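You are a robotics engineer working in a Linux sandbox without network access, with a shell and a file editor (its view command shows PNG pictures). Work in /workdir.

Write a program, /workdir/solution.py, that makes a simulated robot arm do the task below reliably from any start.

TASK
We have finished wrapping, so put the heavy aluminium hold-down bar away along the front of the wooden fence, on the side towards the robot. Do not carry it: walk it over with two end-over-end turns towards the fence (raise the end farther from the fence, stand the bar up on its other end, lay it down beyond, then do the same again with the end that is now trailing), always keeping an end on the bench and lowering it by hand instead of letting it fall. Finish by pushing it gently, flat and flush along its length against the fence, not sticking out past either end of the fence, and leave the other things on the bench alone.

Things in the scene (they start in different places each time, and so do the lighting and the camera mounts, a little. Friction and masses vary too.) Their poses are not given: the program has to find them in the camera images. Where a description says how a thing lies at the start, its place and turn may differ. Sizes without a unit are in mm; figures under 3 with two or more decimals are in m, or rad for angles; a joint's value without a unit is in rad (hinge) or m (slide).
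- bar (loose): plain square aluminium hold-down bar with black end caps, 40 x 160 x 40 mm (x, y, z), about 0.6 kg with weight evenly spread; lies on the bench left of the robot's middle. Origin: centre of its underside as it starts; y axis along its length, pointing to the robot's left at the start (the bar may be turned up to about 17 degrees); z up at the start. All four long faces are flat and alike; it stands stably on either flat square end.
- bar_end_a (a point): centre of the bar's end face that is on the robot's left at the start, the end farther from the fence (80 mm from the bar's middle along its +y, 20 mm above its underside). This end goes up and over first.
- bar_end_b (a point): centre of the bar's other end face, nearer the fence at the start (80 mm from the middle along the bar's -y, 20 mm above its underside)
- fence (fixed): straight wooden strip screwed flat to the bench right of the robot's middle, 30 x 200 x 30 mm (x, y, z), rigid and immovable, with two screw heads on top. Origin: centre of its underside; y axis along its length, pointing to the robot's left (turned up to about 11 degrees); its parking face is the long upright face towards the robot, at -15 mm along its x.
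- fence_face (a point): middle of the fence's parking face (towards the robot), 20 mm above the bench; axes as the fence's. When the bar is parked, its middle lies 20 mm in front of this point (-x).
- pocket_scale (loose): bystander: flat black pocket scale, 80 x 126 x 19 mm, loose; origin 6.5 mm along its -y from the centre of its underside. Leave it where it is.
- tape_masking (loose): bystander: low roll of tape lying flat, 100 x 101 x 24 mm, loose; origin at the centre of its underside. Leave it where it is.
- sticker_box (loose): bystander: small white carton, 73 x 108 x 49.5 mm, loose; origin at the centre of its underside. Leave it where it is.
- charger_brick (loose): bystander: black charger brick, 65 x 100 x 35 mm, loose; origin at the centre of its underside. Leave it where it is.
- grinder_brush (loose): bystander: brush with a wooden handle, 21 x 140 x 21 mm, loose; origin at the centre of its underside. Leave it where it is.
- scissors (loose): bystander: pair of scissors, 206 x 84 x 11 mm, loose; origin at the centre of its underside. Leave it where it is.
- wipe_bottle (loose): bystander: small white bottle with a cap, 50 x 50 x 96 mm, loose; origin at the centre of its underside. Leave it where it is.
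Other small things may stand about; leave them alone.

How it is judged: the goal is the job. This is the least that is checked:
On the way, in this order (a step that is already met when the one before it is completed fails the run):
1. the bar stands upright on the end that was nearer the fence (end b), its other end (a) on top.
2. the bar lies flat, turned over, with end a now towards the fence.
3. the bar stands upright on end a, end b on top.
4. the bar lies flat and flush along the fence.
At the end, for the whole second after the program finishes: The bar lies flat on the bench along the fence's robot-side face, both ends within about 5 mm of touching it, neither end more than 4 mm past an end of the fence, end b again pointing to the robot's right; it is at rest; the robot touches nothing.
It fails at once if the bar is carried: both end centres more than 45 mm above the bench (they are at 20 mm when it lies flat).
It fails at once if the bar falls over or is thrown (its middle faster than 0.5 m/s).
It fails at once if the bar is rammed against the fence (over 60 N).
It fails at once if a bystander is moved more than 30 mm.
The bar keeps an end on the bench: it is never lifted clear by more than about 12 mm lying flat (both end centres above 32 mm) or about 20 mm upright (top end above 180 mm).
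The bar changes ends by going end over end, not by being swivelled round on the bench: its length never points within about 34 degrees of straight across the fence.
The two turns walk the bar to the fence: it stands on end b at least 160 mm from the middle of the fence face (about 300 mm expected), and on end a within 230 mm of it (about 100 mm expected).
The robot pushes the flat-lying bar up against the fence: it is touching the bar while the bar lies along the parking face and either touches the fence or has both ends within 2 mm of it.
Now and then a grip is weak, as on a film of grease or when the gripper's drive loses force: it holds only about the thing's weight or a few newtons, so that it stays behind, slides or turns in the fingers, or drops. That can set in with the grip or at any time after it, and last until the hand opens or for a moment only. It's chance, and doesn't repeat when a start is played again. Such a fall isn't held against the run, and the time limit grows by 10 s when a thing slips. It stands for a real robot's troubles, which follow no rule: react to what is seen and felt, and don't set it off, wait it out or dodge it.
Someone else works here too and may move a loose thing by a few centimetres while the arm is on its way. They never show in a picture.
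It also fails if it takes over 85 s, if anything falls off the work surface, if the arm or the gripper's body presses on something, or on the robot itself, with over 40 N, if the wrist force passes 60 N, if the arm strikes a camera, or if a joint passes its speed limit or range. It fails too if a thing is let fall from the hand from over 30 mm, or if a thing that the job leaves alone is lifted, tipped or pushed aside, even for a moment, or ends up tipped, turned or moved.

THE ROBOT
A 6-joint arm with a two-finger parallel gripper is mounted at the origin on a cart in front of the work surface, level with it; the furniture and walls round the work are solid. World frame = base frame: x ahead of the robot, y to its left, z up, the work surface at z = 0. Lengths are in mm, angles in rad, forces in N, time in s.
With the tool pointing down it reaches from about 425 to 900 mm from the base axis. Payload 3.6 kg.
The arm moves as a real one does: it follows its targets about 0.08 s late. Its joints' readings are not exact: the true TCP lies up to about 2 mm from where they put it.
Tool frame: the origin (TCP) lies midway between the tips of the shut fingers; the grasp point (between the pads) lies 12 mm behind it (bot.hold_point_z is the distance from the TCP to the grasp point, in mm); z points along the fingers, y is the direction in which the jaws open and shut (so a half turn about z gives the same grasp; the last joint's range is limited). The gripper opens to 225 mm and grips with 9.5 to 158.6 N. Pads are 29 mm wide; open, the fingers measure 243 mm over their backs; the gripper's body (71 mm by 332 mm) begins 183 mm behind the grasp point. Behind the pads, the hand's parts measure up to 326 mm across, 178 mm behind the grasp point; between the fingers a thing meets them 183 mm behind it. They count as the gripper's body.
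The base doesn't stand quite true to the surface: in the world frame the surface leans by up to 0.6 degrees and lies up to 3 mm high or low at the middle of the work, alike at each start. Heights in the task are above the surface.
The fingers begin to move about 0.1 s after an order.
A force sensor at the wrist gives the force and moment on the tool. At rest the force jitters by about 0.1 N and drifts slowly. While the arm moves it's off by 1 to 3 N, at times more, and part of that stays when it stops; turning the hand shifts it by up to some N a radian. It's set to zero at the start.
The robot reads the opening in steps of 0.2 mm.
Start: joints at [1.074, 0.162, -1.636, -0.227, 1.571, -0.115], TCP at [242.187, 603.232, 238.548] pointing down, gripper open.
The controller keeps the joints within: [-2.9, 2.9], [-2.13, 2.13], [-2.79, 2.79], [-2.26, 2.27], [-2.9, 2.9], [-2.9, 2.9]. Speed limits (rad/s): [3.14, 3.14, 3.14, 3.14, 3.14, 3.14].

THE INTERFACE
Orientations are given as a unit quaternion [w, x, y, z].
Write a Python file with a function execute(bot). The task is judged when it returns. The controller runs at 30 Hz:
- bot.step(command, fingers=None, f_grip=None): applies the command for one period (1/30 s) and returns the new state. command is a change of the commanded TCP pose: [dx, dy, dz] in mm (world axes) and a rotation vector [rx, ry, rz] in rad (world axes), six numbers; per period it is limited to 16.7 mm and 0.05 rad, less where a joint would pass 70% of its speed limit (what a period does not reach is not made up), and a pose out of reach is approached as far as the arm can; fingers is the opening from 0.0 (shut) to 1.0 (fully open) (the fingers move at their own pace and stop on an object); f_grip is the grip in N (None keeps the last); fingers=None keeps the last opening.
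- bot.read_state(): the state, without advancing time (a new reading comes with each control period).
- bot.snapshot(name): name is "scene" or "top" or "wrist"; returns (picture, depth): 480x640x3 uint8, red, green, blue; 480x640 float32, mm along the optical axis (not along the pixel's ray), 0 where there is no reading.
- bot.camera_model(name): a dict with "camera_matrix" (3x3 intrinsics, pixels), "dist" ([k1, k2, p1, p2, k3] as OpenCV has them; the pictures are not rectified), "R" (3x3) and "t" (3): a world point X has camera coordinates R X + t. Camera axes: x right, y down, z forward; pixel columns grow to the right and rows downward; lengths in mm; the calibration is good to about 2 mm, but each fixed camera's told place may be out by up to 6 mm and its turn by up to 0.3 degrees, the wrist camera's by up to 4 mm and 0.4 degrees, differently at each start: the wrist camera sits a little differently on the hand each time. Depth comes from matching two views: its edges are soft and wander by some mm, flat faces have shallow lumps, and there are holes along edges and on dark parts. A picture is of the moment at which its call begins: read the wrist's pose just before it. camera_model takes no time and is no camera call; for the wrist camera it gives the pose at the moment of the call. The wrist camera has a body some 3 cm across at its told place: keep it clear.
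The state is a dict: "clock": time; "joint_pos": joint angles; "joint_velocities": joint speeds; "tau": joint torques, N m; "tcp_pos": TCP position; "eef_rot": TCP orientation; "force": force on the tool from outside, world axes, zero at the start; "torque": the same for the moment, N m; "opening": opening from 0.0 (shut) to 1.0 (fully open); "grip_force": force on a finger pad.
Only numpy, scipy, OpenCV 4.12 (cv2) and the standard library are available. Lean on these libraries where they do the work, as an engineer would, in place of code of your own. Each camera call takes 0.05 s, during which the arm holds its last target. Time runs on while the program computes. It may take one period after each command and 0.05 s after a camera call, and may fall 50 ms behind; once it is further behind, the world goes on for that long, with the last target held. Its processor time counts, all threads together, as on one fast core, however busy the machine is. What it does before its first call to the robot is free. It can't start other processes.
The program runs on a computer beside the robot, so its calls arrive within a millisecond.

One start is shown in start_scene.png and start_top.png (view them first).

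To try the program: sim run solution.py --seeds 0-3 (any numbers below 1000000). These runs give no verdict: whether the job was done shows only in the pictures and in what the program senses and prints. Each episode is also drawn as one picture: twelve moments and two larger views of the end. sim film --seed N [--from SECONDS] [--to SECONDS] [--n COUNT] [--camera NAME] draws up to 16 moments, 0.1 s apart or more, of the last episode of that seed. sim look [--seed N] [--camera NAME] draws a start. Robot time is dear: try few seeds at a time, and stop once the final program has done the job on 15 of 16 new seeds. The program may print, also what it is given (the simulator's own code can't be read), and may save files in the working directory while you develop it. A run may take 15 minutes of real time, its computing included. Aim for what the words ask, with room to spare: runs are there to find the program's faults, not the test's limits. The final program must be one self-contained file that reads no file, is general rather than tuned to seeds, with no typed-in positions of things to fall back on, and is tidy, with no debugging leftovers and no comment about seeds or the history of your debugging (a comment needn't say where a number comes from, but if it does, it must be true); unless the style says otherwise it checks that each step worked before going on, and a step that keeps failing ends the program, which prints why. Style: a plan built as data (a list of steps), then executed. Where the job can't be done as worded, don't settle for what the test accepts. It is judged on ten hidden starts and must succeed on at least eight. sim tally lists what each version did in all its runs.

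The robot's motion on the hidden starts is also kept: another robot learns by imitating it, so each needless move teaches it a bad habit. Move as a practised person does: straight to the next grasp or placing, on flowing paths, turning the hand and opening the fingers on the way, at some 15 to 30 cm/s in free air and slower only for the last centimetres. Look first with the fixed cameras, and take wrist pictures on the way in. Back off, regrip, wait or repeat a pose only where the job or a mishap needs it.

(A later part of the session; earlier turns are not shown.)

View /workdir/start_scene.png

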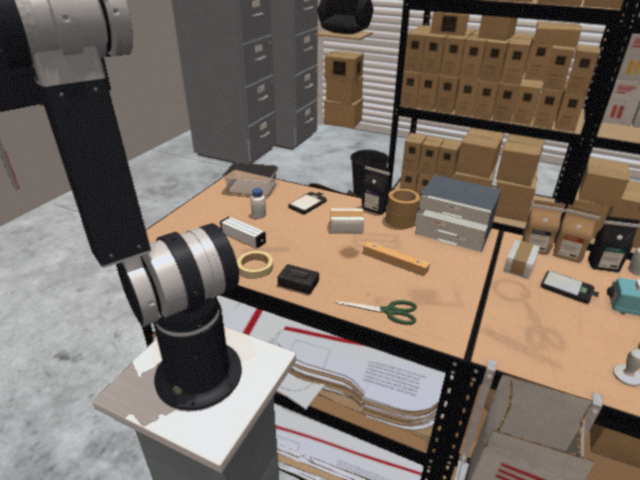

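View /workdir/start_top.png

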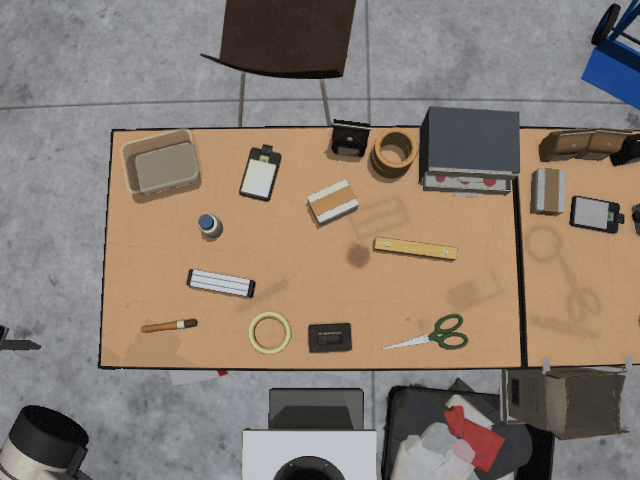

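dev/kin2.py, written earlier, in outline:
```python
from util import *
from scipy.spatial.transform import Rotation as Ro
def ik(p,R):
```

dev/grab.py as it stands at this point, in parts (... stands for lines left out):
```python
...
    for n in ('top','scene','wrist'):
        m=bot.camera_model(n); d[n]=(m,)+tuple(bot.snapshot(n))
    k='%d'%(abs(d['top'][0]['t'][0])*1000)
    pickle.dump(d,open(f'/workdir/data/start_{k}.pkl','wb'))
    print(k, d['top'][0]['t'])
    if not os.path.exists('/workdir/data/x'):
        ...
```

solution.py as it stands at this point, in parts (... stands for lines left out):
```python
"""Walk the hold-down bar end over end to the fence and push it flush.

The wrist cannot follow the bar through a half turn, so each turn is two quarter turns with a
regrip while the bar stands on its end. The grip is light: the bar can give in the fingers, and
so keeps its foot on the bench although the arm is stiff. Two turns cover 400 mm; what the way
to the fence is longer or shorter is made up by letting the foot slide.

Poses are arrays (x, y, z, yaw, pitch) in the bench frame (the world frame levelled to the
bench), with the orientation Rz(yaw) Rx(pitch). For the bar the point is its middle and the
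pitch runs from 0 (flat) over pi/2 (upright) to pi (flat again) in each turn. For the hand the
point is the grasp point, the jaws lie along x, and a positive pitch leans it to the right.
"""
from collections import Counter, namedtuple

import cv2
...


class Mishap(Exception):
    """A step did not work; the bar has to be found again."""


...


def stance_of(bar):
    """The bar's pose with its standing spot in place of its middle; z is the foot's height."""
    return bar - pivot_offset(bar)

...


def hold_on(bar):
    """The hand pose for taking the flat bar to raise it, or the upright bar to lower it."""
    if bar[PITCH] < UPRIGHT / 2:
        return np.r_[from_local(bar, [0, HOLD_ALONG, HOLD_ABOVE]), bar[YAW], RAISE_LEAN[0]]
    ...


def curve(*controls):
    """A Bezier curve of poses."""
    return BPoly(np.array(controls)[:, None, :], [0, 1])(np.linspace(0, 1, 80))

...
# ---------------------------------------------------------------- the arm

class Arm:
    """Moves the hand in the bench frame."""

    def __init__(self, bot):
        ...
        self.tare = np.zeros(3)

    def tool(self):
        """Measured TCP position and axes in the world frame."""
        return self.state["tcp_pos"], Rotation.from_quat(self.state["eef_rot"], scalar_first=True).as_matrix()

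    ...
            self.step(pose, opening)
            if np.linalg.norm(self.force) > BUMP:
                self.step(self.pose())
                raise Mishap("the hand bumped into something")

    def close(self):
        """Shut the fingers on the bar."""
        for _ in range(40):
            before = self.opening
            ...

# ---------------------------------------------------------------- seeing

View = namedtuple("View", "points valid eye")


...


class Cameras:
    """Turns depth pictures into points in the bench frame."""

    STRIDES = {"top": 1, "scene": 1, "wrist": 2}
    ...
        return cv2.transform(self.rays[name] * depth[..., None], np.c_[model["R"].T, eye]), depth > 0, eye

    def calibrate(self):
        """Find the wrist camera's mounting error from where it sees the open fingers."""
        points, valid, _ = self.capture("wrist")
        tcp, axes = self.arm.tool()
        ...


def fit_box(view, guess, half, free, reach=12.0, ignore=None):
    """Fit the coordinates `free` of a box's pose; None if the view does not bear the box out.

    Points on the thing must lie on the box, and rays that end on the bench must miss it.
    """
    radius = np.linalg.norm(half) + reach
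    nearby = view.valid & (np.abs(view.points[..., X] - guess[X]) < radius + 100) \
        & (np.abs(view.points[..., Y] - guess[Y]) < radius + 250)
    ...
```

```bash
cd /workdir; cat > solution.py <<'E'
"""Walk the hold-down bar end over end to the fence and push it flush.

The wrist cannot follow the bar through a half turn, so each turn is two quarter turns with a
regrip while the bar stands on its end. The grip is light: the bar can give in the fingers, and
so keeps its foot on the bench although the arm is stiff. Two turns cover 400 mm; what the way
to the fence is longer or shorter is made up by letting the foot slide on the bench.

Poses are arrays (x, y, z, yaw, pitch) in the bench frame (the world frame levelled to the
bench), with the orientation Rz(yaw) Rx(pitch). For the bar the point is its middle, and the
pitch runs from 0 (flat) over pi/2 (upright) to pi (flat again) in each turn. For the hand the
point is the grasp point, the jaws lie along x, and a positive pitch leans it to the right.
Lengths are in mm, forces in N.
"""
from collections import Counter, namedtuple
from itertools import product

import cv2
import numpy as np
from scipy.interpolate import BPoly
from scipy.optimize import differential_evolution, least_squares
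from scipy.spatial.transform import Rotation

X, Y, Z, YAW, PITCH = range(5)
PERIOD = 1 / 30
UPRIGHT = np.pi / 2

BAR = np.array([20.0, 80.0, 20.0])       # half sizes
FENCE = np.array([15.0, 100.0, 15.0])
STRIDE = 2 * (BAR[Y] + BAR[Z])           # advance in one turn

FULL_OPENING = 225.0
FINGER_WIDTH = 29.0
FINGER_THICKNESS = 9.0
FINGER_TIP = 12.0                        # beyond the grasp point
TOOL_DOWN = np.array([[0.0, 1, 0], [1, 0, 0], [0, 0, -1]])

GRIP = 12.0
WIDE, NARROW = 66.0, 54.0                # openings round the bar, with and without room to spare
GAP = 23.0                               # left between bar and fence for the finger
HOLD_ALONG = 57.0                        # grasp point from the bar's middle, towards the raised end
HOLD_ABOVE = 7.0                         # and towards the face that is on top when the bar lies
RAISE_LEAN, LOWER_LEAN = np.radians([-45.0, -55.0])   # hand pitch on taking hold
RAISE_GIVE, LOWER_GIVE = np.radians([9.0, -19.0])     # what the hand turns more than the bar
MAX_RAISE_LEAN, MAX_LOWER_LEAN = np.radians([66.0, 19.0])
PRESS = 1.0                              # the foot is aimed this far into the bench
PUSH_HEIGHT = 26.0                       # of the grasp point

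FREE_SPEED, TURN_SPEED = 280.0, 200.0    # mm/s
TURN_RADIUS = 210.0                      # mm of path that a radian of hand rotation counts as
BUMP_FORCE, JAM_FORCE, FLUSH_FORCE = 15.0, 30.0, 7.0
MAX_TRIES = 4


class Mishap(Exception):
    """A step did not work; the bar has to be found again."""


class GiveUp(Exception):
    """The job cannot go on."""


# ---------------------------------------------------------------- geometry
# These functions take single poses as well as arrays of them.

def vector(*parts):
    return np.stack(np.broadcast_arrays(*parts), axis=-1).astype(float)


def rotation(pose):
    return Rotation.from_euler("ZX", pose[YAW:]).as_matrix()


def spin(a, b, angle):
    c, s = np.cos(angle), np.sin(angle)
    return c * a - s * b, s * a + c * b


def from_local(pose, points):
    points = np.asarray(points)
    y, z = spin(points[..., Y], points[..., Z], pose[..., PITCH])
    return vector(*spin(points[..., X], y, pose[..., YAW]), z) + pose[..., :3]


def to_local(pose, points):
    d = points - pose[..., :3]
    x, y = spin(d[..., X], d[..., Y], -pose[..., YAW])
    return vector(x, *spin(y, d[..., Z], -pose[..., PITCH]))


def shifted(pose, across=0.0, along=0.0, up=0.0, yaw=0.0, pitch=0.0):
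    """The pose moved along its own level axes (away from the robot, to the left, up), then turned."""
    return pose + vector(*spin(across, along, pose[..., YAW]), up, yaw, pitch)


def box_distance(pose, half, points):
    d = np.abs(to_local(pose, points)) - half
    return np.linalg.norm(np.maximum(d, 0), axis=-1) + np.minimum(d.max(axis=-1), 0)


def ramp(value, start, end):
    u = np.clip((value - start) / (end - start), 0, 1)
    return u * u * (3 - 2 * u)


def roll_offset(pose):
    """From the spot where the bar stands in mid-turn to its middle, as it rolls over its edges."""
    side = np.where(pose[..., PITCH] <= UPRIGHT, BAR[Z], -BAR[Z])
    along, up = spin(BAR[Y], side, pose[..., PITCH])
    return vector(*spin(0.0, along + side, pose[..., YAW]), up, 0, 0)


def stance_of(bar):
    """The bar's pose with its standing spot in place of its middle; z is the foot's height."""
    return bar - roll_offset(bar)


def bar_at(stance):
    return stance + roll_offset(stance)


def on_bench(stance, pitch):
    return vector(stance[..., X], stance[..., Y], 0, stance[..., YAW], pitch)


def hold_on(bar, lowering):
    """The hand pose for taking the flat bar to raise it, or the upright bar to lower it."""
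    point = from_local(bar, [0, HOLD_ALONG, -HOLD_ABOVE if lowering else HOLD_ABOVE])
    return vector(*np.moveaxis(point, -1, 0), bar[..., YAW], LOWER_LEAN if lowering else RAISE_LEAN)


def quarter_turn(bar, hand, goal, lowering, count):
    """`count` hand poses and bar poses that take the held bar to the stance `goal`.

    The hand turns a little more than the bar when raising and less when lowering; friction in
    the pads then presses the foot down. Near the upright the foot does not slide.
    """
    bar, hand, goal = bar[..., None, :], hand[..., None, :], goal[..., None, :]
    start = stance_of(bar)
    sweep = (goal - start)[..., PITCH]
    u = np.linspace(0, 1, count)
    if lowering:
        slide, give = ramp(u, 0.12, 1.0), LOWER_GIVE * u ** 2
    else:
        slide, give = ramp(u, 0.0, 0.7), RAISE_GIVE * (1 - (1 - u) ** 3)
    stance = start + slide[:, None] * (goal - start)
    stance[..., PITCH] = start[..., PITCH] + u * sweep
    stance[..., Z] = start[..., Z] - ramp(u, 0.0, 0.2) * (np.maximum(start[..., Z], 0) + PRESS)
    bars = bar_at(stance)

    pitch = hand[..., PITCH] + u * sweep + give * np.abs(sweep) / UPRIGHT
    pitch -= u * np.maximum(pitch[..., -1:] - (MAX_LOWER_LEAN if lowering else MAX_RAISE_LEAN), 0)
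    x, y, z = np.moveaxis(from_local(bars, to_local(bar, hand[..., :3])), -1, 0)
    tips_clear = 3 + FINGER_TIP * np.cos(pitch) + FINGER_WIDTH / 2 * np.abs(np.sin(pitch))
    return vector(x, y, np.maximum(z, tips_clear), hand[..., YAW] + (stance - start)[..., YAW], pitch), bars


def curve(*controls):
    """A Bezier curve of poses."""
    return BPoly(np.array(controls)[:, None, :], [0, 1])(np.linspace(0, 1, 80))


def path_steps(path):
    d = np.diff(path[:, :5], axis=0)
    return np.maximum(np.linalg.norm(d[:, :3], axis=1), TURN_RADIUS * np.linalg.norm(d[:, 3:], axis=1))


def timed(path, speed=FREE_SPEED, accel=700.0, brake=500.0, initial=0.0):
    """Resample a path to one row per control period, ending at rest."""
    s = np.r_[0, np.cumsum(path_steps(path) + 1e-6)]
    fine = s[-1] * ramp(np.linspace(0, 1, 200), 0, 1)
    mid = (fine[1:] + fine[:-1]) / 2
    v = np.minimum(speed, np.sqrt(np.minimum(initial ** 2 + 2 * accel * mid, 2 * brake * (s[-1] - mid))))
    t = np.r_[0, np.cumsum(np.diff(fine) / v)]
    at = np.interp(np.linspace(0, t[-1], int(t[-1] / PERIOD) + 2)[1:], t, fine)
    return np.column_stack([np.interp(at, s, column) for column in path.T])


# ---------------------------------------------------------------- the arm

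class Arm:
    """Moves the hand in the bench frame."""

    def __init__(self, bot):
        self.bot = bot
        self.state = bot.read_state()
        self.bench_axes, self.bench_origin = np.eye(3), np.zeros(3)
        self.tare = np.zeros(3)
        self.sent = self.tool()
        self.target = self.pose()

    def tool(self):
        """Measured TCP position and axes in the world frame."""
        return self.state["tcp_pos"], Rotation.from_quat(self.state["eef_rot"], scalar_first=True).as_matrix()

    def pose(self):
        tcp, axes = self.tool()
        point = (tcp - self.bot.hold_point_z * axes[:, Z] - self.bench_origin) @ self.bench_axes
        yaw, _, pitch = Rotation.from_matrix(self.bench_axes.T @ axes @ TOOL_DOWN).as_euler("ZYX")
        return np.r_[point, yaw, pitch]

    def level(self, plane):
        """Set the bench frame from the bench's plane (slope x, slope y, height)."""
        self.bench_axes = Rotation.from_rotvec([plane[Y], -plane[X], 0]).as_matrix()
        self.bench_origin = np.array([0, 0, plane[Z]])
        self.target = self.pose()

    def shift_bench(self, rise):
        self.bench_origin[Z] += rise
        self.target[Z] -= rise

    @property
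    def opening(self):
        return self.state["opening"] * FULL_OPENING

    @property
    def holding(self):
        return abs(self.opening - 2 * BAR[X]) < 4

    @property
    def force(self):
        return self.state["force"] - self.tare

    def zero_force(self):
        self.tare = self.state["force"].copy()

    def step(self, pose, opening=None):
        axes = self.bench_axes @ rotation(pose) @ TOOL_DOWN
        tcp = self.bench_axes @ pose[:3] + self.bench_origin + self.bot.hold_point_z * axes[:, Z]
        move = tcp - self.sent[0]
        turn = Rotation.from_matrix(axes @ self.sent[1].T).as_rotvec()
        share = 1 / max(1, np.linalg.norm(move) / 16.0, np.linalg.norm(turn) / 0.049)
        move, turn = share * move, share * turn
        fingers = None if opening is None else opening / FULL_OPENING
        self.state = self.bot.step(np.r_[move, turn], fingers, GRIP)
        self.sent = self.sent[0] + move, Rotation.from_rotvec(turn).as_matrix() @ self.sent[1]
        self.target = np.array(pose, float)

    def hold(self, periods):
        for _ in range(periods):
            self.step(self.target)

    def halt(self):
        """Take the target back to where the hand is."""
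        self.step(self.pose())

    def resync(self):
        """At rest: write off any part of the commands that the controller has cut short."""
        if np.linalg.norm(self.tool()[0] - self.sent[0]) > 5 and np.abs(self.state["joint_velocities"]).max() < 0.03:
            self.sent, self.target = self.tool(), self.pose()

    def follow(self, poses, opening=None):
        """Follow timed poses on which the hand should touch nothing."""
        for pose in poses:
            self.step(pose, opening)
            if np.linalg.norm(self.force) > BUMP_FORCE:
                self.halt()
                raise Mishap("the hand bumped into something")

    def grip(self):
        """Shut the fingers on the bar."""
        for _ in range(30):
            before = self.opening
            self.step(self.target, 0.0)
            if self.opening < 2 * BAR[X] + 4 and (abs(self.opening - before) < 0.5 or not self.holding):
                break
        if not self.holding:
            raise Mishap("the fingers did not close on the bar")

    def let_go(self, opening):
        for _ in range(20):
            self.step(self.target, opening)
            if self.opening > 2 * BAR[X] + 6:
                break


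# ---------------------------------------------------------------- seeing

View = namedtuple("View", "points valid eye")

MAP_CORNER, MAP_CELL, MAP_SHAPE = np.array([330.0, -540.0]), 3.0, (190, 360)   # the bench within reach


def map_cells(points):
    cells = ((points[..., :2] - MAP_CORNER) / MAP_CELL).astype(int)
    return np.clip(cells[..., X], 0, MAP_SHAPE[X] - 1), np.clip(cells[..., Y], 0, MAP_SHAPE[Y] - 1)


def on_map(points):
    x, y = points[..., X] - MAP_CORNER[X], points[..., Y] - MAP_CORNER[Y]
    return (x > 0) & (x < MAP_SHAPE[X] * MAP_CELL) & (y > 0) & (y < MAP_SHAPE[Y] * MAP_CELL)


def height_map(points):
    """The highest point in each cell, NaN where there is none."""
    heights = np.full(MAP_SHAPE, np.nan)
    np.fmax.at(heights, map_cells(points), points[:, Z].astype(float))
    return heights


def thin(points, count):
    return points[::max(1, len(points) // count)].astype(float)


def fit_plane(points):
    """(slope x, slope y, height) of the level surface near z = 0, or None."""
    points = thin(points, 4000)
    design = np.c_[points[:, :2], np.ones(len(points))]
    plane = np.zeros(3)
    for band in (14, 7, 4):
        near = np.abs(points[:, Z] - design @ plane) < band
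        if near.sum() < 100:
            return None
        plane = np.linalg.lstsq(design[near], points[near, Z], rcond=None)[0]
    return plane


class Cameras:
    """Turns depth pictures into points in the bench frame."""

    def __init__(self, bot, arm):
        self.bot, self.arm = bot, arm
        self.rays = {}
        self.wrist_error = np.zeros(3)

    def capture(self, name):
        """World points, which of them are valid, and the camera's place."""
        self.arm.state = self.bot.read_state()
        model = self.bot.camera_model(name)
        depth = self.bot.snapshot(name)[1]
        stride = 2 if name == "wrist" else 1
        if name not in self.rays:
            v, u = np.mgrid[:depth.shape[0]:stride, :depth.shape[1]:stride].astype(np.float32)
            flat = cv2.undistortPoints(np.dstack([u, v]).reshape(-1, 1, 2), model["camera_matrix"], model["dist"])
            self.rays[name] = np.dstack([flat.reshape(*u.shape, 2), np.ones_like(u)])
        depth = depth[::stride, ::stride].astype(np.float32)
        eye = -model["t"] @ model["R"]
        if name == "wrist":
            eye = eye - self.arm.tool()[1] @ self.wrist_error
        return cv2.transform(self.rays[name] * depth[..., None], np.c_[model["R"].T, eye]), depth > 0, eye

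    def calibrate_wrist(self):
        """Find the wrist camera's mounting error from where it sees the open fingers."""
        points, valid, _ = self.capture("wrist")
        tcp, axes = self.arm.tool()
        seen = (points[valid] - tcp) @ axes
        seen = seen[(seen[:, Z] > -100) & (seen[:, Z] < -20) & (np.abs(seen[:, X]) < 30)]
        errors = []
        for side in (-1, 1):
            finger = seen[np.abs(side * seen[:, Y] - self.arm.opening / 2) < 20]
            pad = np.median(finger[np.abs(finger[:, X]) < 8, Y])
            flank = np.median(finger[np.abs(side * (finger[:, Y] - pad) - 6) < 3, X])
            errors.append([flank - FINGER_WIDTH / 2, pad, 0])
        self.wrist_error = np.clip(np.nan_to_num(np.mean(errors, axis=0)), -5, 5)

    def view(self, name, level=False):
        """A view without the robot in it, its heights taken from the bench as seen in it."""
        arm = self.arm
        points, valid, eye = self.capture(name)
        if level:
            plane = fit_plane(points[valid & on_map(points)])
            if plane is None:
                raise GiveUp("the bench is not to be seen")
            arm.level(plane)
        frame = np.c_[arm.bench_axes.T, -arm.bench_origin @ arm.bench_axes]
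        points, eye = cv2.transform(points, frame), frame @ np.r_[eye, 1]

        hand = arm.pose()
        axes = rotation(hand)
        local = cv2.transform(points, np.c_[axes.T, -hand[:3] @ axes])
        across, along, back = np.abs(local[..., X]), np.abs(local[..., Y]), local[..., Z]
        fingers = (np.abs(across - arm.opening / 2 - 9) < 7) & (along < 20) & (back > -FINGER_TIP)
        body = (across < 180) & (along < 110) & (back > 165) | (points[..., Z] > 225)
        robot = cv2.dilate(((fingers | body) & valid).astype(np.uint8), np.ones((5, 5), np.uint8))
        valid = valid & (robot == 0) & on_map(points)

        bench = points[::2, ::2][valid[::2, ::2]]
        if name == "wrist":
            bench = bench[np.linalg.norm(bench[:, :2] - hand[:2], axis=1) < 280]
        plane = fit_plane(bench)
        if plane is not None:
            points[..., Z] -= points[..., X] * plane[X] + points[..., Y] * plane[Y] + plane[Z]
            rise = hand[:2] @ plane[:2] + plane[Z]
            eye[Z] -= rise
            if name == "wrist":
                arm.shift_bench(rise)
        return View(points, valid, eye)


def fit_box(view, guess, half, free=(X, Y, YAW), reach=12.0, ignore=None):
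    """Fit the coordinates `free` of a box's pose; None if the view does not bear the box out.

    Points within `reach` of the guess must lie on the box, unless they belong to what the
    function `ignore` picks out. Rays that end on the bench must miss a box that lies flat.
    """
    free = list(free)
    radius = np.linalg.norm(half) + reach
    nearby = view.valid & (np.abs(view.points[..., X] - guess[X]) < radius + 60) \
        & (np.abs(view.points[..., Y] - guess[Y]) < radius + 160)
    points = view.points[nearby]
    solid = thin(points[points[:, Z] > 12], 4000)
    solid = solid[box_distance(guess, half, solid) < reach]
    if ignore is not None:
        solid = solid[~ignore(solid)]
    solid = thin(solid, 400)
    if len(solid) < 40:
        return None
    empty = np.empty((0, 3))
    if PITCH not in free and abs(np.sin(guess[PITCH])) < 0.5:
        floor = thin(points[points[:, Z] < 8], 8000)
        empty = np.vstack([floor + (view.eye - floor) * ((h - floor[:, Z:]) / (view.eye[Z] - floor[:, Z:]))
                           for h in (half[Z], 2 * half[Z] - 3)])
        empty = thin(empty[box_distance(guess, half, empty) < reach], 800)
    scale = np.array([1, 1, 1, 0.01, 0.01])[free]

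    def pose_of(change):
        pose = guess.copy()
        pose[free] += change * scale
        return pose

    def residuals(change):
        pose = pose_of(change)
        inside = half[:2] - np.abs(to_local(pose, empty)[:, :2])
        blocked = np.maximum(np.minimum(inside[:, X], inside[:, Y]), 0)
        return np.r_[box_distance(pose, half, solid), blocked, 0.05 * change]

    fit = least_squares(residuals, np.zeros(len(free)), loss="soft_l1", f_scale=2.0, ftol=1e-3, max_nfev=15)
    if np.mean(np.abs(fit.fun[:len(solid)]) < 5) < 0.7:
        return None
    return pose_of(fit.x)


def match_box(heights, half, max_yaw):
    """The best place in a height map for a free-standing box, or None if nothing is like it."""
    known = np.nan_to_num(heights, nan=-100.0)
    top = np.where(known > -100, np.where(np.abs(known - 2 * half[Z]) < 6, 1, -1), 0).astype(np.float32)
    low = np.where(known > -100, np.where(known < 1.2 * half[Z], 1, -1), 0).astype(np.float32)
    centre = (MAP_SHAPE[Y] / 2, MAP_SHAPE[X] / 2)
    size = [tuple(2 * np.round((half[[Y, X]] + margin) / MAP_CELL).astype(int) + 1) for margin in (-4, 5, 14)]
    best, best_score = None, 0.9
    for yaw in np.arange(-max_yaw, max_yaw + 0.01, 0.06):
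        warp = cv2.getRotationMatrix2D(centre, -np.degrees(yaw), 1.0)
        tops, lows = (cv2.warpAffine(image, warp, MAP_SHAPE[::-1]) for image in (top, low))
        inner, outer = (cv2.boxFilter(lows, -1, s, normalize=False) for s in size[1:])
        score = cv2.blur(tops, size[0]) + 0.7 * (outer - inner) / (np.prod(size[2]) - np.prod(size[1]))
        _, peak, _, cell = cv2.minMaxLoc(score)
        if peak > best_score:
            place = MAP_CORNER + MAP_CELL * (cv2.invertAffineTransform(warp) @ np.r_[cell, 1] + 0.5)[::-1]
            best, best_score = np.r_[place, half[Z], yaw, 0], peak
    return best


def find_box(view, half, max_yaw, ignore=None):
    """Search a whole view for a box that rests on the bench."""
    points = view.points[view.valid]
    if ignore is not None:
        points = points[~ignore(points)]
    guess = match_box(height_map(points), half, max_yaw)
    if guess is None:
        return None
    fitted = fit_box(view, guess, half, reach=8.0, ignore=ignore)
    return guess if fitted is None else fitted


# ---------------------------------------------------------------- the route

BAR_OUTLINE = np.array(list(product((-1, 1), np.linspace(-1, 1, 7), (-1, 1)))) * BAR
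BODY_OUTLINE = np.array(list(product(np.linspace(-166, 166, 9), (-36, 36), (178,))) + [(22, 98, 270)])


def finger_outline(opening):
    outer = opening / 2 + FINGER_THICKNESS
    return np.array(list(product((-outer, outer), (-FINGER_WIDTH / 2, FINGER_WIDTH / 2), (-FINGER_TIP, 25, 65))))


class Clutter:
    """The things to leave alone, as the top camera sees them."""

    LAYER, HEADROOM = 10.0, 8.0

    def __init__(self):
        self.heights = np.zeros(MAP_SHAPE, np.float32)
        self.camera_error = np.zeros(3)
        self.distances = None

    def update(self, view, bar, fence):
        points = view.points[view.valid]
        raised = np.flatnonzero(points[:, Z] > 4)
        own = np.minimum(box_distance(bar, BAR, points[raised]), box_distance(fence, FENCE, points[raised])) < 11
        points[raised[own], Z] = 0
        seen = height_map(points)
        self.heights = cv2.medianBlur(np.where(np.isnan(seen), self.heights, seen).astype(np.float32), 3)
        floors = np.maximum(self.LAYER * np.arange(24) - self.HEADROOM, 8)
        self.distances = MAP_CELL * np.array(
            [cv2.distanceTransform((self.heights < floor).astype(np.uint8), cv2.DIST_L2, 3) for floor in floors])

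    def clearance(self, points):
        """Level distance from points to the nearest thing that they do not pass over."""
        layer = np.clip(points[..., Z] / self.LAYER, 0, len(self.distances) - 1).astype(int)
        return self.distances[(layer, *map_cells(points + self.camera_error))]

    def covers(self, points):
        return self.heights[map_cells(points + self.camera_error)] > np.maximum(points[..., Z] - 15, 12)


class Route:
    """Where the four quarter turns should end, for little sliding and good clearance.

    The choices are the shift (across, along) of the first standing spot, the bar's heading
    between the turns, and the shift of the second standing spot from in front of the fence's end.
    """

    BOUNDS = [(-50, 50), (0, 170), (-0.45, 0.45), (-70, 50), (-25, 50)]
    HAND_OUTLINE = np.vstack([finger_outline(NARROW), BODY_OUTLINE])

    def __init__(self):
        self.choice = np.zeros(len(self.BOUNDS))

    @staticmethod
    def goals(choice, first_spot, fence):
        across_1, along_1, heading, across_2, along_2 = choice
        last = shifted(on_bench(fence, 0), -(FENCE[X] + GAP + BAR[X]), STRIDE / 2)
        second = shifted(last, across_2, along_2)
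        return [on_bench(shifted(first_spot, across_1, along_1), UPRIGHT),
                on_bench(shifted(shifted(second, yaw=heading), along=STRIDE), np.pi),
                on_bench(second, UPRIGHT),
                on_bench(last, np.pi)]

    def cost(self, choice, first, start, fence, clutter):
        total, stance = 0.0, start
        for quarter, goal in list(enumerate(self.goals(choice, start, fence)))[first:]:
            lowering = quarter % 2 == 1
            across, along, _ = np.moveaxis(to_local(on_bench(goal, 0), stance[..., :3]), -1, 0)
            dragged = along > 0 if lowering else along < 0
            total = total + across ** 2 + np.where(dragged, 1, 6) * along ** 2 + (110 * (goal - stance)[..., YAW]) ** 2
            bar = bar_at(stance)
            hands, bars = quarter_turn(bar, hold_on(bar, lowering), goal, lowering, 9)
            points = np.concatenate([from_local(bars[..., None, :], BAR_OUTLINE),
                                     from_local(hands[..., None, :], self.HAND_OUTLINE)], axis=-2)
            crowding = np.maximum(25 - clutter.clearance(points).min(axis=-1), 0) ** 3
            if quarter > 0:
                crowding += 40 * np.maximum(6 - box_distance(fence, FENCE, points).min(axis=-1), 0) ** 3
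            total = total + 3 * crowding.sum(axis=-1)
            stance = shifted(on_bench(goal, 0), along=-STRIDE) if lowering else goal
        return total

    def choose(self, first, start, fence, clutter):
        """Plan the quarter turns from number `first` on, for the bar's stance `start`."""
        self.choice = differential_evolution(
            self.cost, self.BOUNDS, (first, start, fence, clutter), x0=self.choice, vectorized=True,
            updating="deferred", popsize=7, maxiter=20, init="halton", polish=False, rng=0).x


# ---------------------------------------------------------------- the steps

class Job:
    def __init__(self, bot):
        self.arm = Arm(bot)
        self.cameras = Cameras(bot, self.arm)
        self.clutter = Clutter()
        self.route = Route()
        self.bar = self.fence = None

    # Looking.

    def not_bar(self, points):
        return (box_distance(self.fence, FENCE, points) < 5) | self.clutter.covers(points)

    def not_fence(self, points):
        return (box_distance(self.bar, BAR, points) < 8) | self.clutter.covers(points)

    def survey(self):
        """Find the bench, the bar, the fence and everything else from above."""
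        self.cameras.calibrate_wrist()
        for name in ("top", "top", "scene"):
            view = self.cameras.view(name, level=True)
            self.bar, self.fence = find_box(view, BAR, 0.42), find_box(view, FENCE, 0.3)
            if self.bar is not None and self.fence is not None:
                self.clutter.update(view, self.bar, self.fence)
                return
        raise GiveUp("the bar or the fence is not to be seen")

    def update_clutter(self):
        """Look from above again, and line that view up with the wrist camera's by way of the bar."""
        view = self.cameras.view("top")
        bar = fit_box(view, self.bar, BAR, reach=18.0)
        if bar is not None:
            error = np.clip(bar - self.bar, -12, 12)[:3]
            self.fence[:3] += self.clutter.camera_error - error
            self.clutter.camera_error = error
            self.clutter.update(view, bar, self.fence + np.r_[error, 0, 0])

    def see_resting(self):
        """Follow up the resting bar with the wrist camera; it may have been moved."""
        view = self.cameras.view("wrist")
        bar = fit_box(view, self.bar, BAR, reach=50.0, ignore=self.not_bar)
        if bar is not None and np.linalg.norm((bar - self.bar)[:2]) > 10:
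            bar = fit_box(view, bar, BAR, ignore=self.not_bar)
        if bar is None:
            raise Mishap("the bar is no longer where it was")
        self.bar = bar

    def see_held(self, and_fence=False):
        """Measure how the bar sits in the fingers; it may have slid or turned in them."""
        view = self.cameras.view("wrist")
        hand = self.arm.pose()
        self.arm.resync()
        grasp = to_local(self.bar, hand[:3]) * [0, 1, 1]
        for turned in (0.0, -0.4, 0.4, -0.8, 0.8):
            pivot = np.r_[hand[:4], self.bar[PITCH] + turned]
            guess = np.r_[from_local(pivot, -grasp), pivot[YAW:]]
            bar = fit_box(view, guess, BAR, (X, Y, Z, PITCH), 35.0, self.not_bar)
            if bar is not None and abs(stance_of(bar)[Z] - 8) < 16:
                self.bar = shifted(bar, across=-to_local(hand, bar[:3])[X])
                break
        else:
            raise Mishap("the bar is not in the hand as it should be")
        if and_fence:
            fence = fit_box(view, self.fence, FENCE, reach=14.0, ignore=self.not_fence)
            if fence is not None:
                self.fence = fence

    # Moving.

    def opening_for(self, hand):
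        points = from_local(hand, finger_outline(WIDE))
        room = min(self.clutter.clearance(points).min(), box_distance(self.fence, FENCE, points).min())
        return WIDE if room > 10 else NARROW

    def reach_for(self, lowering):
        """Come down over the bar, steering by wrist pictures on the way."""
        arm = self.arm
        goal = hold_on(self.bar, lowering)
        if arm.target[Z] > goal[Z] + 60:
            back = shifted(goal, along=60, up=110) - goal
            path, look_heights = curve(arm.target, goal + 1.5 * back, goal + back, goal), (105, 55)
        else:
            path, look_heights = curve(arm.target, shifted(arm.target, up=74), shifted(goal, up=74), goal), (52,)
        poses = timed(path, brake=320)
        for height in look_heights:
            above = np.flatnonzero(poses[:, Z] > goal[Z] + height)
            if len(above) == 0:
                continue
            arm.follow(poses[:above[-1] + 1], self.opening_for(goal))
            speed = path_steps(poses)[above[-1]] / PERIOD
            self.see_resting()
            moved, rest = hold_on(self.bar, lowering) - goal, poses[above[-1]:]
            rest = rest + ramp(rest[:, Z], rest[0, Z], goal[Z] + 38)[:, None] * moved
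            goal, poses = goal + moved, timed(rest, brake=320, initial=speed)
        arm.follow(poses, self.opening_for(goal))

    def take(self, quarter):
        """Take hold of the bar for a quarter turn; the route is planned while the fingers close."""
        arm, lowering = self.arm, quarter % 2 == 1
        if lowering:
            self.bar = bar_at(on_bench(stance_of(self.bar), UPRIGHT))
        else:
            self.bar = np.r_[self.bar[:2], BAR[Z], self.bar[YAW], 0]
        goal = hold_on(self.bar, lowering)
        if lowering and np.linalg.norm((goal - arm.target)[:3]) < 35:
            arm.follow(timed(curve(arm.target, goal), accel=900, brake=900), WIDE)
        else:
            self.reach_for(lowering)
        arm.step(arm.target, 0.0)
        arm.zero_force()
        if quarter == 0:
            self.update_clutter()
        if quarter < 3:
            self.route.choose(quarter, stance_of(self.bar), self.fence, self.clutter)
        arm.grip()
        self.see_held(and_fence=lowering)
        if abs(to_local(self.bar, arm.target[:3])[Y] - HOLD_ALONG) > 14:
            raise Mishap("the grip is not near the bar's end")

    def turn(self, quarter):
        """Stand the bar up or lay it down, and let go once it is seen to rest there."""
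        arm, lowering = self.arm, quarter % 2 == 1
        goal = self.route.goals(self.route.choice, stance_of(self.bar), self.fence)[quarter]
        for _ in range(3):
            for row in timed(np.hstack(quarter_turn(self.bar, arm.target, goal, lowering, 50)), TURN_SPEED, 450, 280):
                arm.step(row[:5])
                self.bar = row[5:].copy()
                if arm.opening < 2 * BAR[X] - 4:
                    raise Mishap("the bar slipped out of the fingers")
                if np.linalg.norm(arm.force) > JAM_FORCE:
                    arm.halt()
                    break
            arm.hold(4)
            self.see_held(and_fence=quarter == 3)
            stance = stance_of(self.bar)
            if abs(stance[PITCH] - goal[PITCH]) < (0.03 if lowering else 0.08) and stance[Z] < 3:
                arm.let_go(self.opening_for(arm.target))
                return
            goal = on_bench(stance, goal[PITCH])
        raise Mishap("the bar keeps turning in the fingers")

    def step_behind(self, start):
        """Lift the fingers over the bar, shut them and bring them down at `start`."""
        arm = self.arm
        u = np.linspace(0, 1, 80)
        top = max(arm.target[Z], start[Z] + 50)
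        across, along, _ = to_local(on_bench(start, 0), arm.target[:3])
        turning = 1 - ramp(u, 0.0, 0.7)
        path = shifted(start, across * (1 - ramp(u, 0.22, 0.72)),
                       along * (turning if arm.opening > 2 * BAR[X] else 1 - ramp(u, 0.22, 0.72)),
                       (arm.target[Z] - top) * (1 - ramp(u, 0.0, 0.36)) + (top - start[Z]) * (1 - ramp(u, 0.6, 1.0)),
                       *(arm.target - start)[YAW:, None] * turning)
        cleared = False
        for pose in timed(path, speed=160.0):
            clear = pose[Z] - FINGER_TIP > 2 * BAR[Z] + 2
            cleared = cleared or clear
            for _ in range(30):
                if not cleared or clear or arm.opening < 8:
                    break
                arm.hold(1)
            arm.follow([pose], 0.0 if cleared else None)

    def centre(self):
        """Push the bar on its end if it lies too far along the fence."""
        self.bar = np.r_[self.bar[:2], BAR[Z], self.bar[YAW], 0]
        offset = to_local(self.fence, self.bar[:3])[Y]
        if abs(offset) > 13:
            side = np.sign(offset)
            touch = shifted(self.bar, along=side * (BAR[Y] + FINGER_WIDTH / 2), up=PUSH_HEIGHT - BAR[Z])
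            self.step_behind(shifted(touch, along=side * 8))
            end = shifted(touch, along=-offset)
            self.arm.follow(timed(curve(self.arm.target, end), speed=50.0))
            self.arm.follow(timed(curve(end, shifted(end, along=side * 15), shifted(end, along=side * 10, up=60))))
            self.bar = shifted(self.bar, along=-offset)
            self.see_resting()

    def push(self):
        """Push the bar's middle with the back of the shut fingers until the fence is felt."""
        arm = self.arm
        across, along, _ = to_local(self.fence, self.bar[:3])
        skew = abs(self.bar[YAW] - self.fence[YAW])
        flush = shifted(self.fence, -(FENCE[X] + 2 * BAR[X] + FINGER_THICKNESS), along, PUSH_HEIGHT - FENCE[Z])
        behind = across + FENCE[X] + BAR[X] - 8 - FINGER_WIDTH * np.tan(skew)
        self.step_behind(shifted(flush, across=behind))
        normal = from_local(flush, [1, 0, 0]) - flush[:3]
        speed, pushing = 0.0, []
        while to_local(flush, arm.target[:3])[X] < 10:
            left = -to_local(flush, arm.pose()[:3])[X]
            speed = min(speed + 400 * PERIOD, np.clip(4 * (left - 4), 10, 70))
            arm.step(shifted(arm.target, across=speed * PERIOD))
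            pushing.append(-arm.force @ normal)
            if pushing[-1] - max(np.median(pushing), 0) > (FLUSH_FORCE if left < 6 else BUMP_FORCE):
                self.bar = shifted(flush, across=FINGER_THICKNESS + BAR[X], up=BAR[Z] - PUSH_HEIGHT)
                return
        raise Mishap("the bar did not meet the fence")

    def withdraw(self):
        """Leave the bar, and check that it lies flush and within the fence's ends."""
        arm = self.arm
        for pose in timed(curve(arm.target, shifted(arm.target, across=-20), shifted(arm.target, across=-15, up=80))):
            arm.step(pose)
        self.see_resting()
        ends = to_local(self.fence, from_local(self.bar, [[BAR[X], -BAR[Y], 0], [BAR[X], BAR[Y], 0]]))
        gap = -FENCE[X] - ends[:, X].min()
        if gap > 3.5 or np.abs(ends[:, Y]).max() > FENCE[Y] - 2:
            raise Mishap(f"the bar is not parked yet (gap {gap:.0f} mm)")

    def recover(self, done):
        """Open, rise and find the bar; returns how many quarter turns it has now made."""
        arm = self.arm
        spot = on_bench(self.bar if done == 4 else stance_of(self.bar), 0)
        if done < 4:
            arm.let_go(NARROW)
            lookout = shifted(spot, along=-15, up=225)
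            for pose in timed(curve(arm.target, shifted(arm.target, up=max(lookout[Z] - arm.target[Z], 0)), lookout)):
                arm.step(pose, 110.0 if pose[Z] > 185 else None)
        elif arm.target[Z] < 70:
            for pose in timed(curve(arm.target, shifted(arm.target, up=70))):
                arm.step(pose)
        arm.hold(3)
        arm.zero_force()
        arm.resync()
        for name in ("wrist", "scene", "top"):
            view = self.cameras.view(name)
            bar = find_box(view, BAR, 0.84, self.not_bar)
            if bar is not None:
                self.bar = bar
                turned = to_local(spot, bar[:3])[Y] < 0
                return 4 if done == 4 else done - done % 2 + 2 * turned
            bar = find_box(view, BAR[[X, Z, Y]], 0.78, self.not_bar)
            if bar is not None and done < 4 and np.linalg.norm((bar - spot)[:2]) < 200:
                self.bar = shifted(bar, pitch=UPRIGHT)
                return done - done % 2 + 1
        raise GiveUp("the bar is not to be found lying or standing on the bench")


# ---------------------------------------------------------------- the plan

Step = namedtuple("Step", "name done action args")   # done: quarter turns made before the step

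PLAN = [
    Step("take end a", 0, Job.take, (0,)),
    Step("stand the bar on end b", 0, Job.turn, (0,)),
    Step("regrip end a", 1, Job.take, (1,)),
    Step("lay end a down", 1, Job.turn, (1,)),
    Step("take end b", 2, Job.take, (2,)),
    Step("stand the bar on end a", 2, Job.turn, (2,)),
    Step("regrip end b", 3, Job.take, (3,)),
    Step("lay end b down", 3, Job.turn, (3,)),
    Step("centre the bar on the fence", 4, Job.centre, ()),
    Step("push the bar to the fence", 4, Job.push, ()),
    Step("withdraw and check", 4, Job.withdraw, ()),
]


def run(job, plan):
    """Execute the plan; after a mishap, go on from the step that suits the bar as it is found."""
    failures = Counter()
    index = 0
    while index < len(plan):
        step = plan[index]
        try:
            step.action(job, *step.args)
            index += 1
        except Mishap as mishap:
            print(f"{step.name}: {mishap}")
            failures[step.name] += 1
            if failures[step.name] >= MAX_TRIES:
                raise GiveUp(f"'{step.name}' failed {MAX_TRIES} times") from mishap
            done = job.recover(step.done)
            index = next(i for i, other in enumerate(plan) if other.done == done)


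def execute(bot):
    job = Job(bot)
    try:
        job.survey()
        run(job, PLAN)
        print("The bar is parked along the fence.")
    except GiveUp as reason:
        print(f"Stopped: {reason}.")
E
cat > dev/off.py <<'E'
import sys; sys.path.insert(0,'/workdir')
from util import *
import solution as S, time, glob
from kin2 import ik
cv2.setNumThreads(1)
np.set_printoptions(suppress=True, precision=2, linewidth=200)
class Fake:
    hold_point_z=11.5
    def __init__(s,d): s.d=d
    def read_state(s): return s.d['state']
    def camera_model(s,n): return s.d[n][0]
    def snapshot(s,n): return s.d[n][1:]
def joints(P):
    return np.array([ik(p[:3]+11.5*(S.rotation(p)@S.TOOL_DOWN)[:,2],S.rotation(p)@S.TOOL_DOWN) for p in P])
if __name__=='__main__':
  ims=[]
  for f in sys.argv[1:]:
    j=S.Job(Fake(pickle.load(open(f,'rb')))); t=time.process_time(); j.survey(); t1=time.process_time()
    st=S.stance_of(j.bar); j.route.choose(0,st,j.fence,j.clutter); t2=time.process_time()
    im=cv2.resize(hcol(j.clutter.heights,j.clutter.heights>8,-10,180),None,fx=2,fy=2,interpolation=0)
    px=lambda p:((p[...,:2]-S.MAP_CORNER)/1.5)[...,::-1].astype(np.int32)
    box=lambda b,h,c:cv2.polylines(im,[cv2.convexHull(px(S.from_local(b,np.array(list(S.product((-1,1),repeat=3)))*h)))],True,c)
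    box(j.fence,S.FENCE,(0,200,255)); box(j.bar,S.BAR,(255,255,255)); cl=[];Q=[];V=[];last=None
    for q,g in enumerate(j.route.goals(j.route.choice,st,j.fence)):
        b=S.bar_at(st);h0=S.hold_on(b,q%2);H,B=S.quarter_turn(b,h0,g,q%2,40); box(B[-1],S.BAR,(0,255,0) if q%2 else (255,0,255))
        cl.append(min(j.clutter.clearance(S.from_local(B[:,None],S.BAR_OUTLINE)).min(),j.clutter.clearance(S.from_local(H[:,None],S.Route.HAND_OUTLINE)).min()))
        for P in [S.timed(H,S.TURN_SPEED,450,280)]+([S.timed(S.curve(last,h0),accel=900,brake=900)] if q%2 else []):
            qq=joints(P);Q.append(qq);V.append(np.abs(np.diff(qq,axis=0)).max()*30)
        last=H[-1]; st=S.shifted(S.on_bench(g,0),along=-200) if q%2 else g
    Q=np.vstack(Q)
    print(f,j.bar[[0,1,3]],j.fence[[0,1,3]],j.route.choice,'clear',np.array(cl),'t %.2f %.2f'%(t1-t,t2-t1),'qd %.2f'%max(V),np.abs(Q).max(0))
    ims.append(cv2.putText(im[::-1,::-1][:,60:700].copy(),f,(5,370),0,.6,(255,255,255)))
  ims+=[ims[0]*0]*(-len(ims)%3)
  cv2.imwrite('m.png',np.vstack([np.hstack(ims[i:i+3]) for i in range(0,len(ims),3)]))
E
sed -i "s#data/start_{k}#data/start_{k}#" dev/grab.py; sim run dev/grab.py --seeds 15,21,22,28,32,33,34 | grep -A3 '^seed' | grep -E '^seed|^    [0-9]' | paste - - | awk '{print $2,$6}' | tr -d : | while read s k; do mv data/start_$k.pkl data/s$s.pkl; done; ls data;  OMP_NUM_THREADS=1 OPENBLAS_NUM_THREADS=1 python3 dev/off.py data/s[0-9]*.pkl
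```

View /workdir/m.png

```text
ex.pkl
run_15841.pkl
s0.pkl
s1.pkl
s15.pkl
s2.pkl
s21.pkl
s22.pkl
s28.pkl
s3.pkl
s34.pkl
s4.pkl
s5.pkl
s6.pkl
s7.pkl
s8.pkl
s9.pkl
start_21780.pkl
start_6096.pkl
x
data/s0.pkl [577.97 134.69  -0.32] [ 607.93 -248.47    0.06] [ 1.28  6.52 -0.16 -6.98 -1.45] clear [88.82 92.92 80.22 81.95] t 0.32 0.70 qd 1.72 [0.8  0.78 2.35 1.08 2.44 2.67]
data/s1.pkl [559.99 185.44   0.26] [ 597.56 -210.59   -0.02] [-13.49   5.63  -0.    12.86   0.72] clear [80.43 37.24 46.32 66.38] t 0.27 0.39 qd 1.59 [0.76 0.57 2.22 0.88 2.25 2.57]
data/s15.pkl [454.39 256.9   -0.24] [ 500.11 -169.31   -0.07] [39.92 42.14 -0.24 38.54 49.17] clear [39.35 25.03 22.92  0.  ] t 0.24 0.40 qd 1.81 [0.79 0.72 2.59 1.13 2.48 2.51]
data/s2.pkl [510.36 218.82  -0.21] [ 585.92 -154.43   -0.15] [  8.75  28.75   0.16 -16.87  -5.94] clear [55.68 37.24 47.95 50.43] t 0.23 0.32 qd 1.75 [0.77 0.73 2.45 0.9  2.45 2.45]
data/s21.pkl [542.29 284.38  -0.24] [ 651.84 -284.04   -0.16] [ 48.66   2.89   0.14 -26.52  47.87] clear [40.11 25.41 34.38 17.19] t 0.21 0.32 qd 1.94 [0.78 0.91 2.39 1.   2.5  2.46]
data/s22.pkl [627.01 206.63   0.09] [ 664.23 -263.09    0.11] [-25.83   4.22  -0.08  13.47  41.63] clear [12.7  51.19 42.97 51.19] t 0.20 0.33 qd 1.80 [0.7  0.75 2.19 1.03 2.36 2.63]
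data/s28.pkl [593.05 266.9   -0.29] [ 666.51 -197.87    0.17] [16.94  0.39 -0.17  1.08 35.85] clear [82.71 26.65 27.89 27.03] t 0.20 0.35 qd 2.00 [0.64 1.01 2.41 1.05 2.5  2.63]
data/s3.pkl [545.09 215.98   0.03] [ 660.12 -235.72   -0.13] [ 14.03   0.26   0.2  -20.32  21.33] clear [14.33 46.7  39.35 61.41] t 0.22 0.28 qd 1.50 [0.75 0.67 2.13 0.78 2.37 2.45]
data/s34.pkl [456.  238.8   0.1] [ 494.75 -120.04    0.17] [11.01 28.03 -0.31 17.84 -1.47] clear [37.24 36.87 17.19 14.33] t 0.20 0.34 qd 1.52 [0.82 0.56 2.58 1.02 2.35 2.7 ]
data/s4.pkl [563.72 163.27  -0.28] [ 544.26 -104.53   -0.15] [ -9.43  95.03  -0.17 -12.74 -15.97] clear [71.62 46.81 42.97 60.27] t 0.27 0.27 qd 1.92 [0.76 0.77 2.52 1.15 2.5  2.45]
data/s5.pkl [524.22 299.57  -0.12] [ 583.11 -283.94   -0.18] [  2.36   0.19   0.17 -50.76  49.49] clear [70.11 20.06 19.3  65.9 ] t 0.24 0.33 qd 1.80 [0.88 0.84 2.4  0.91 2.47 2.53]
data/s6.pkl [479.07 245.21  -0.07] [ 520.95 -157.02   -0.07] [-2.87 45.32  0.14 29.23 49.89] clear [31.14 37.24 37.24  8.6 ] t 0.25 0.39 qd 1.70 [0.75 0.67 2.45 0.91 2.43 2.48]
data/s7.pkl [554.3  317.9   -0.12] [ 658.07 -272.33    0.12] [33.71  0.15 -0.11 -0.42 49.63] clear [112.05  77.35  67.14  57.3 ] t 0.30 0.35 qd 1.92 [0.74 0.93 2.28 1.09 2.49 2.66]
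data/s8.pkl [463.71 243.65   0.17] [ 595.81 -339.82   -0.02] [  0.22   0.74  -0.01 -60.4   48.45] clear [34.38 31.51 18.43 23.4 ] t 0.17 0.37 qd 1.64 [0.92 0.55 2.46 1.12 2.3  2.71]
data/s9.pkl [643.25  79.08   0.14] [ 677.37 -257.8     0.2 ] [-20.53  41.27  -0.18  11.89  -7.44] clear [22.16 22.92 27.03 40.11] t 0.26 0.38 qd 2.04 [0.71 0.84 2.3  1.39 2.27 2.71]
mv: cannot stat 'data/start_0.22.pkl': No such file or directory
mv: cannot stat 'data/start_0.08.pkl': No such file or directory
/workdir/solution.py:493: RuntimeWarning: overflow encountered in multiply
  self.distances = MAP_CELL * np.array(
```

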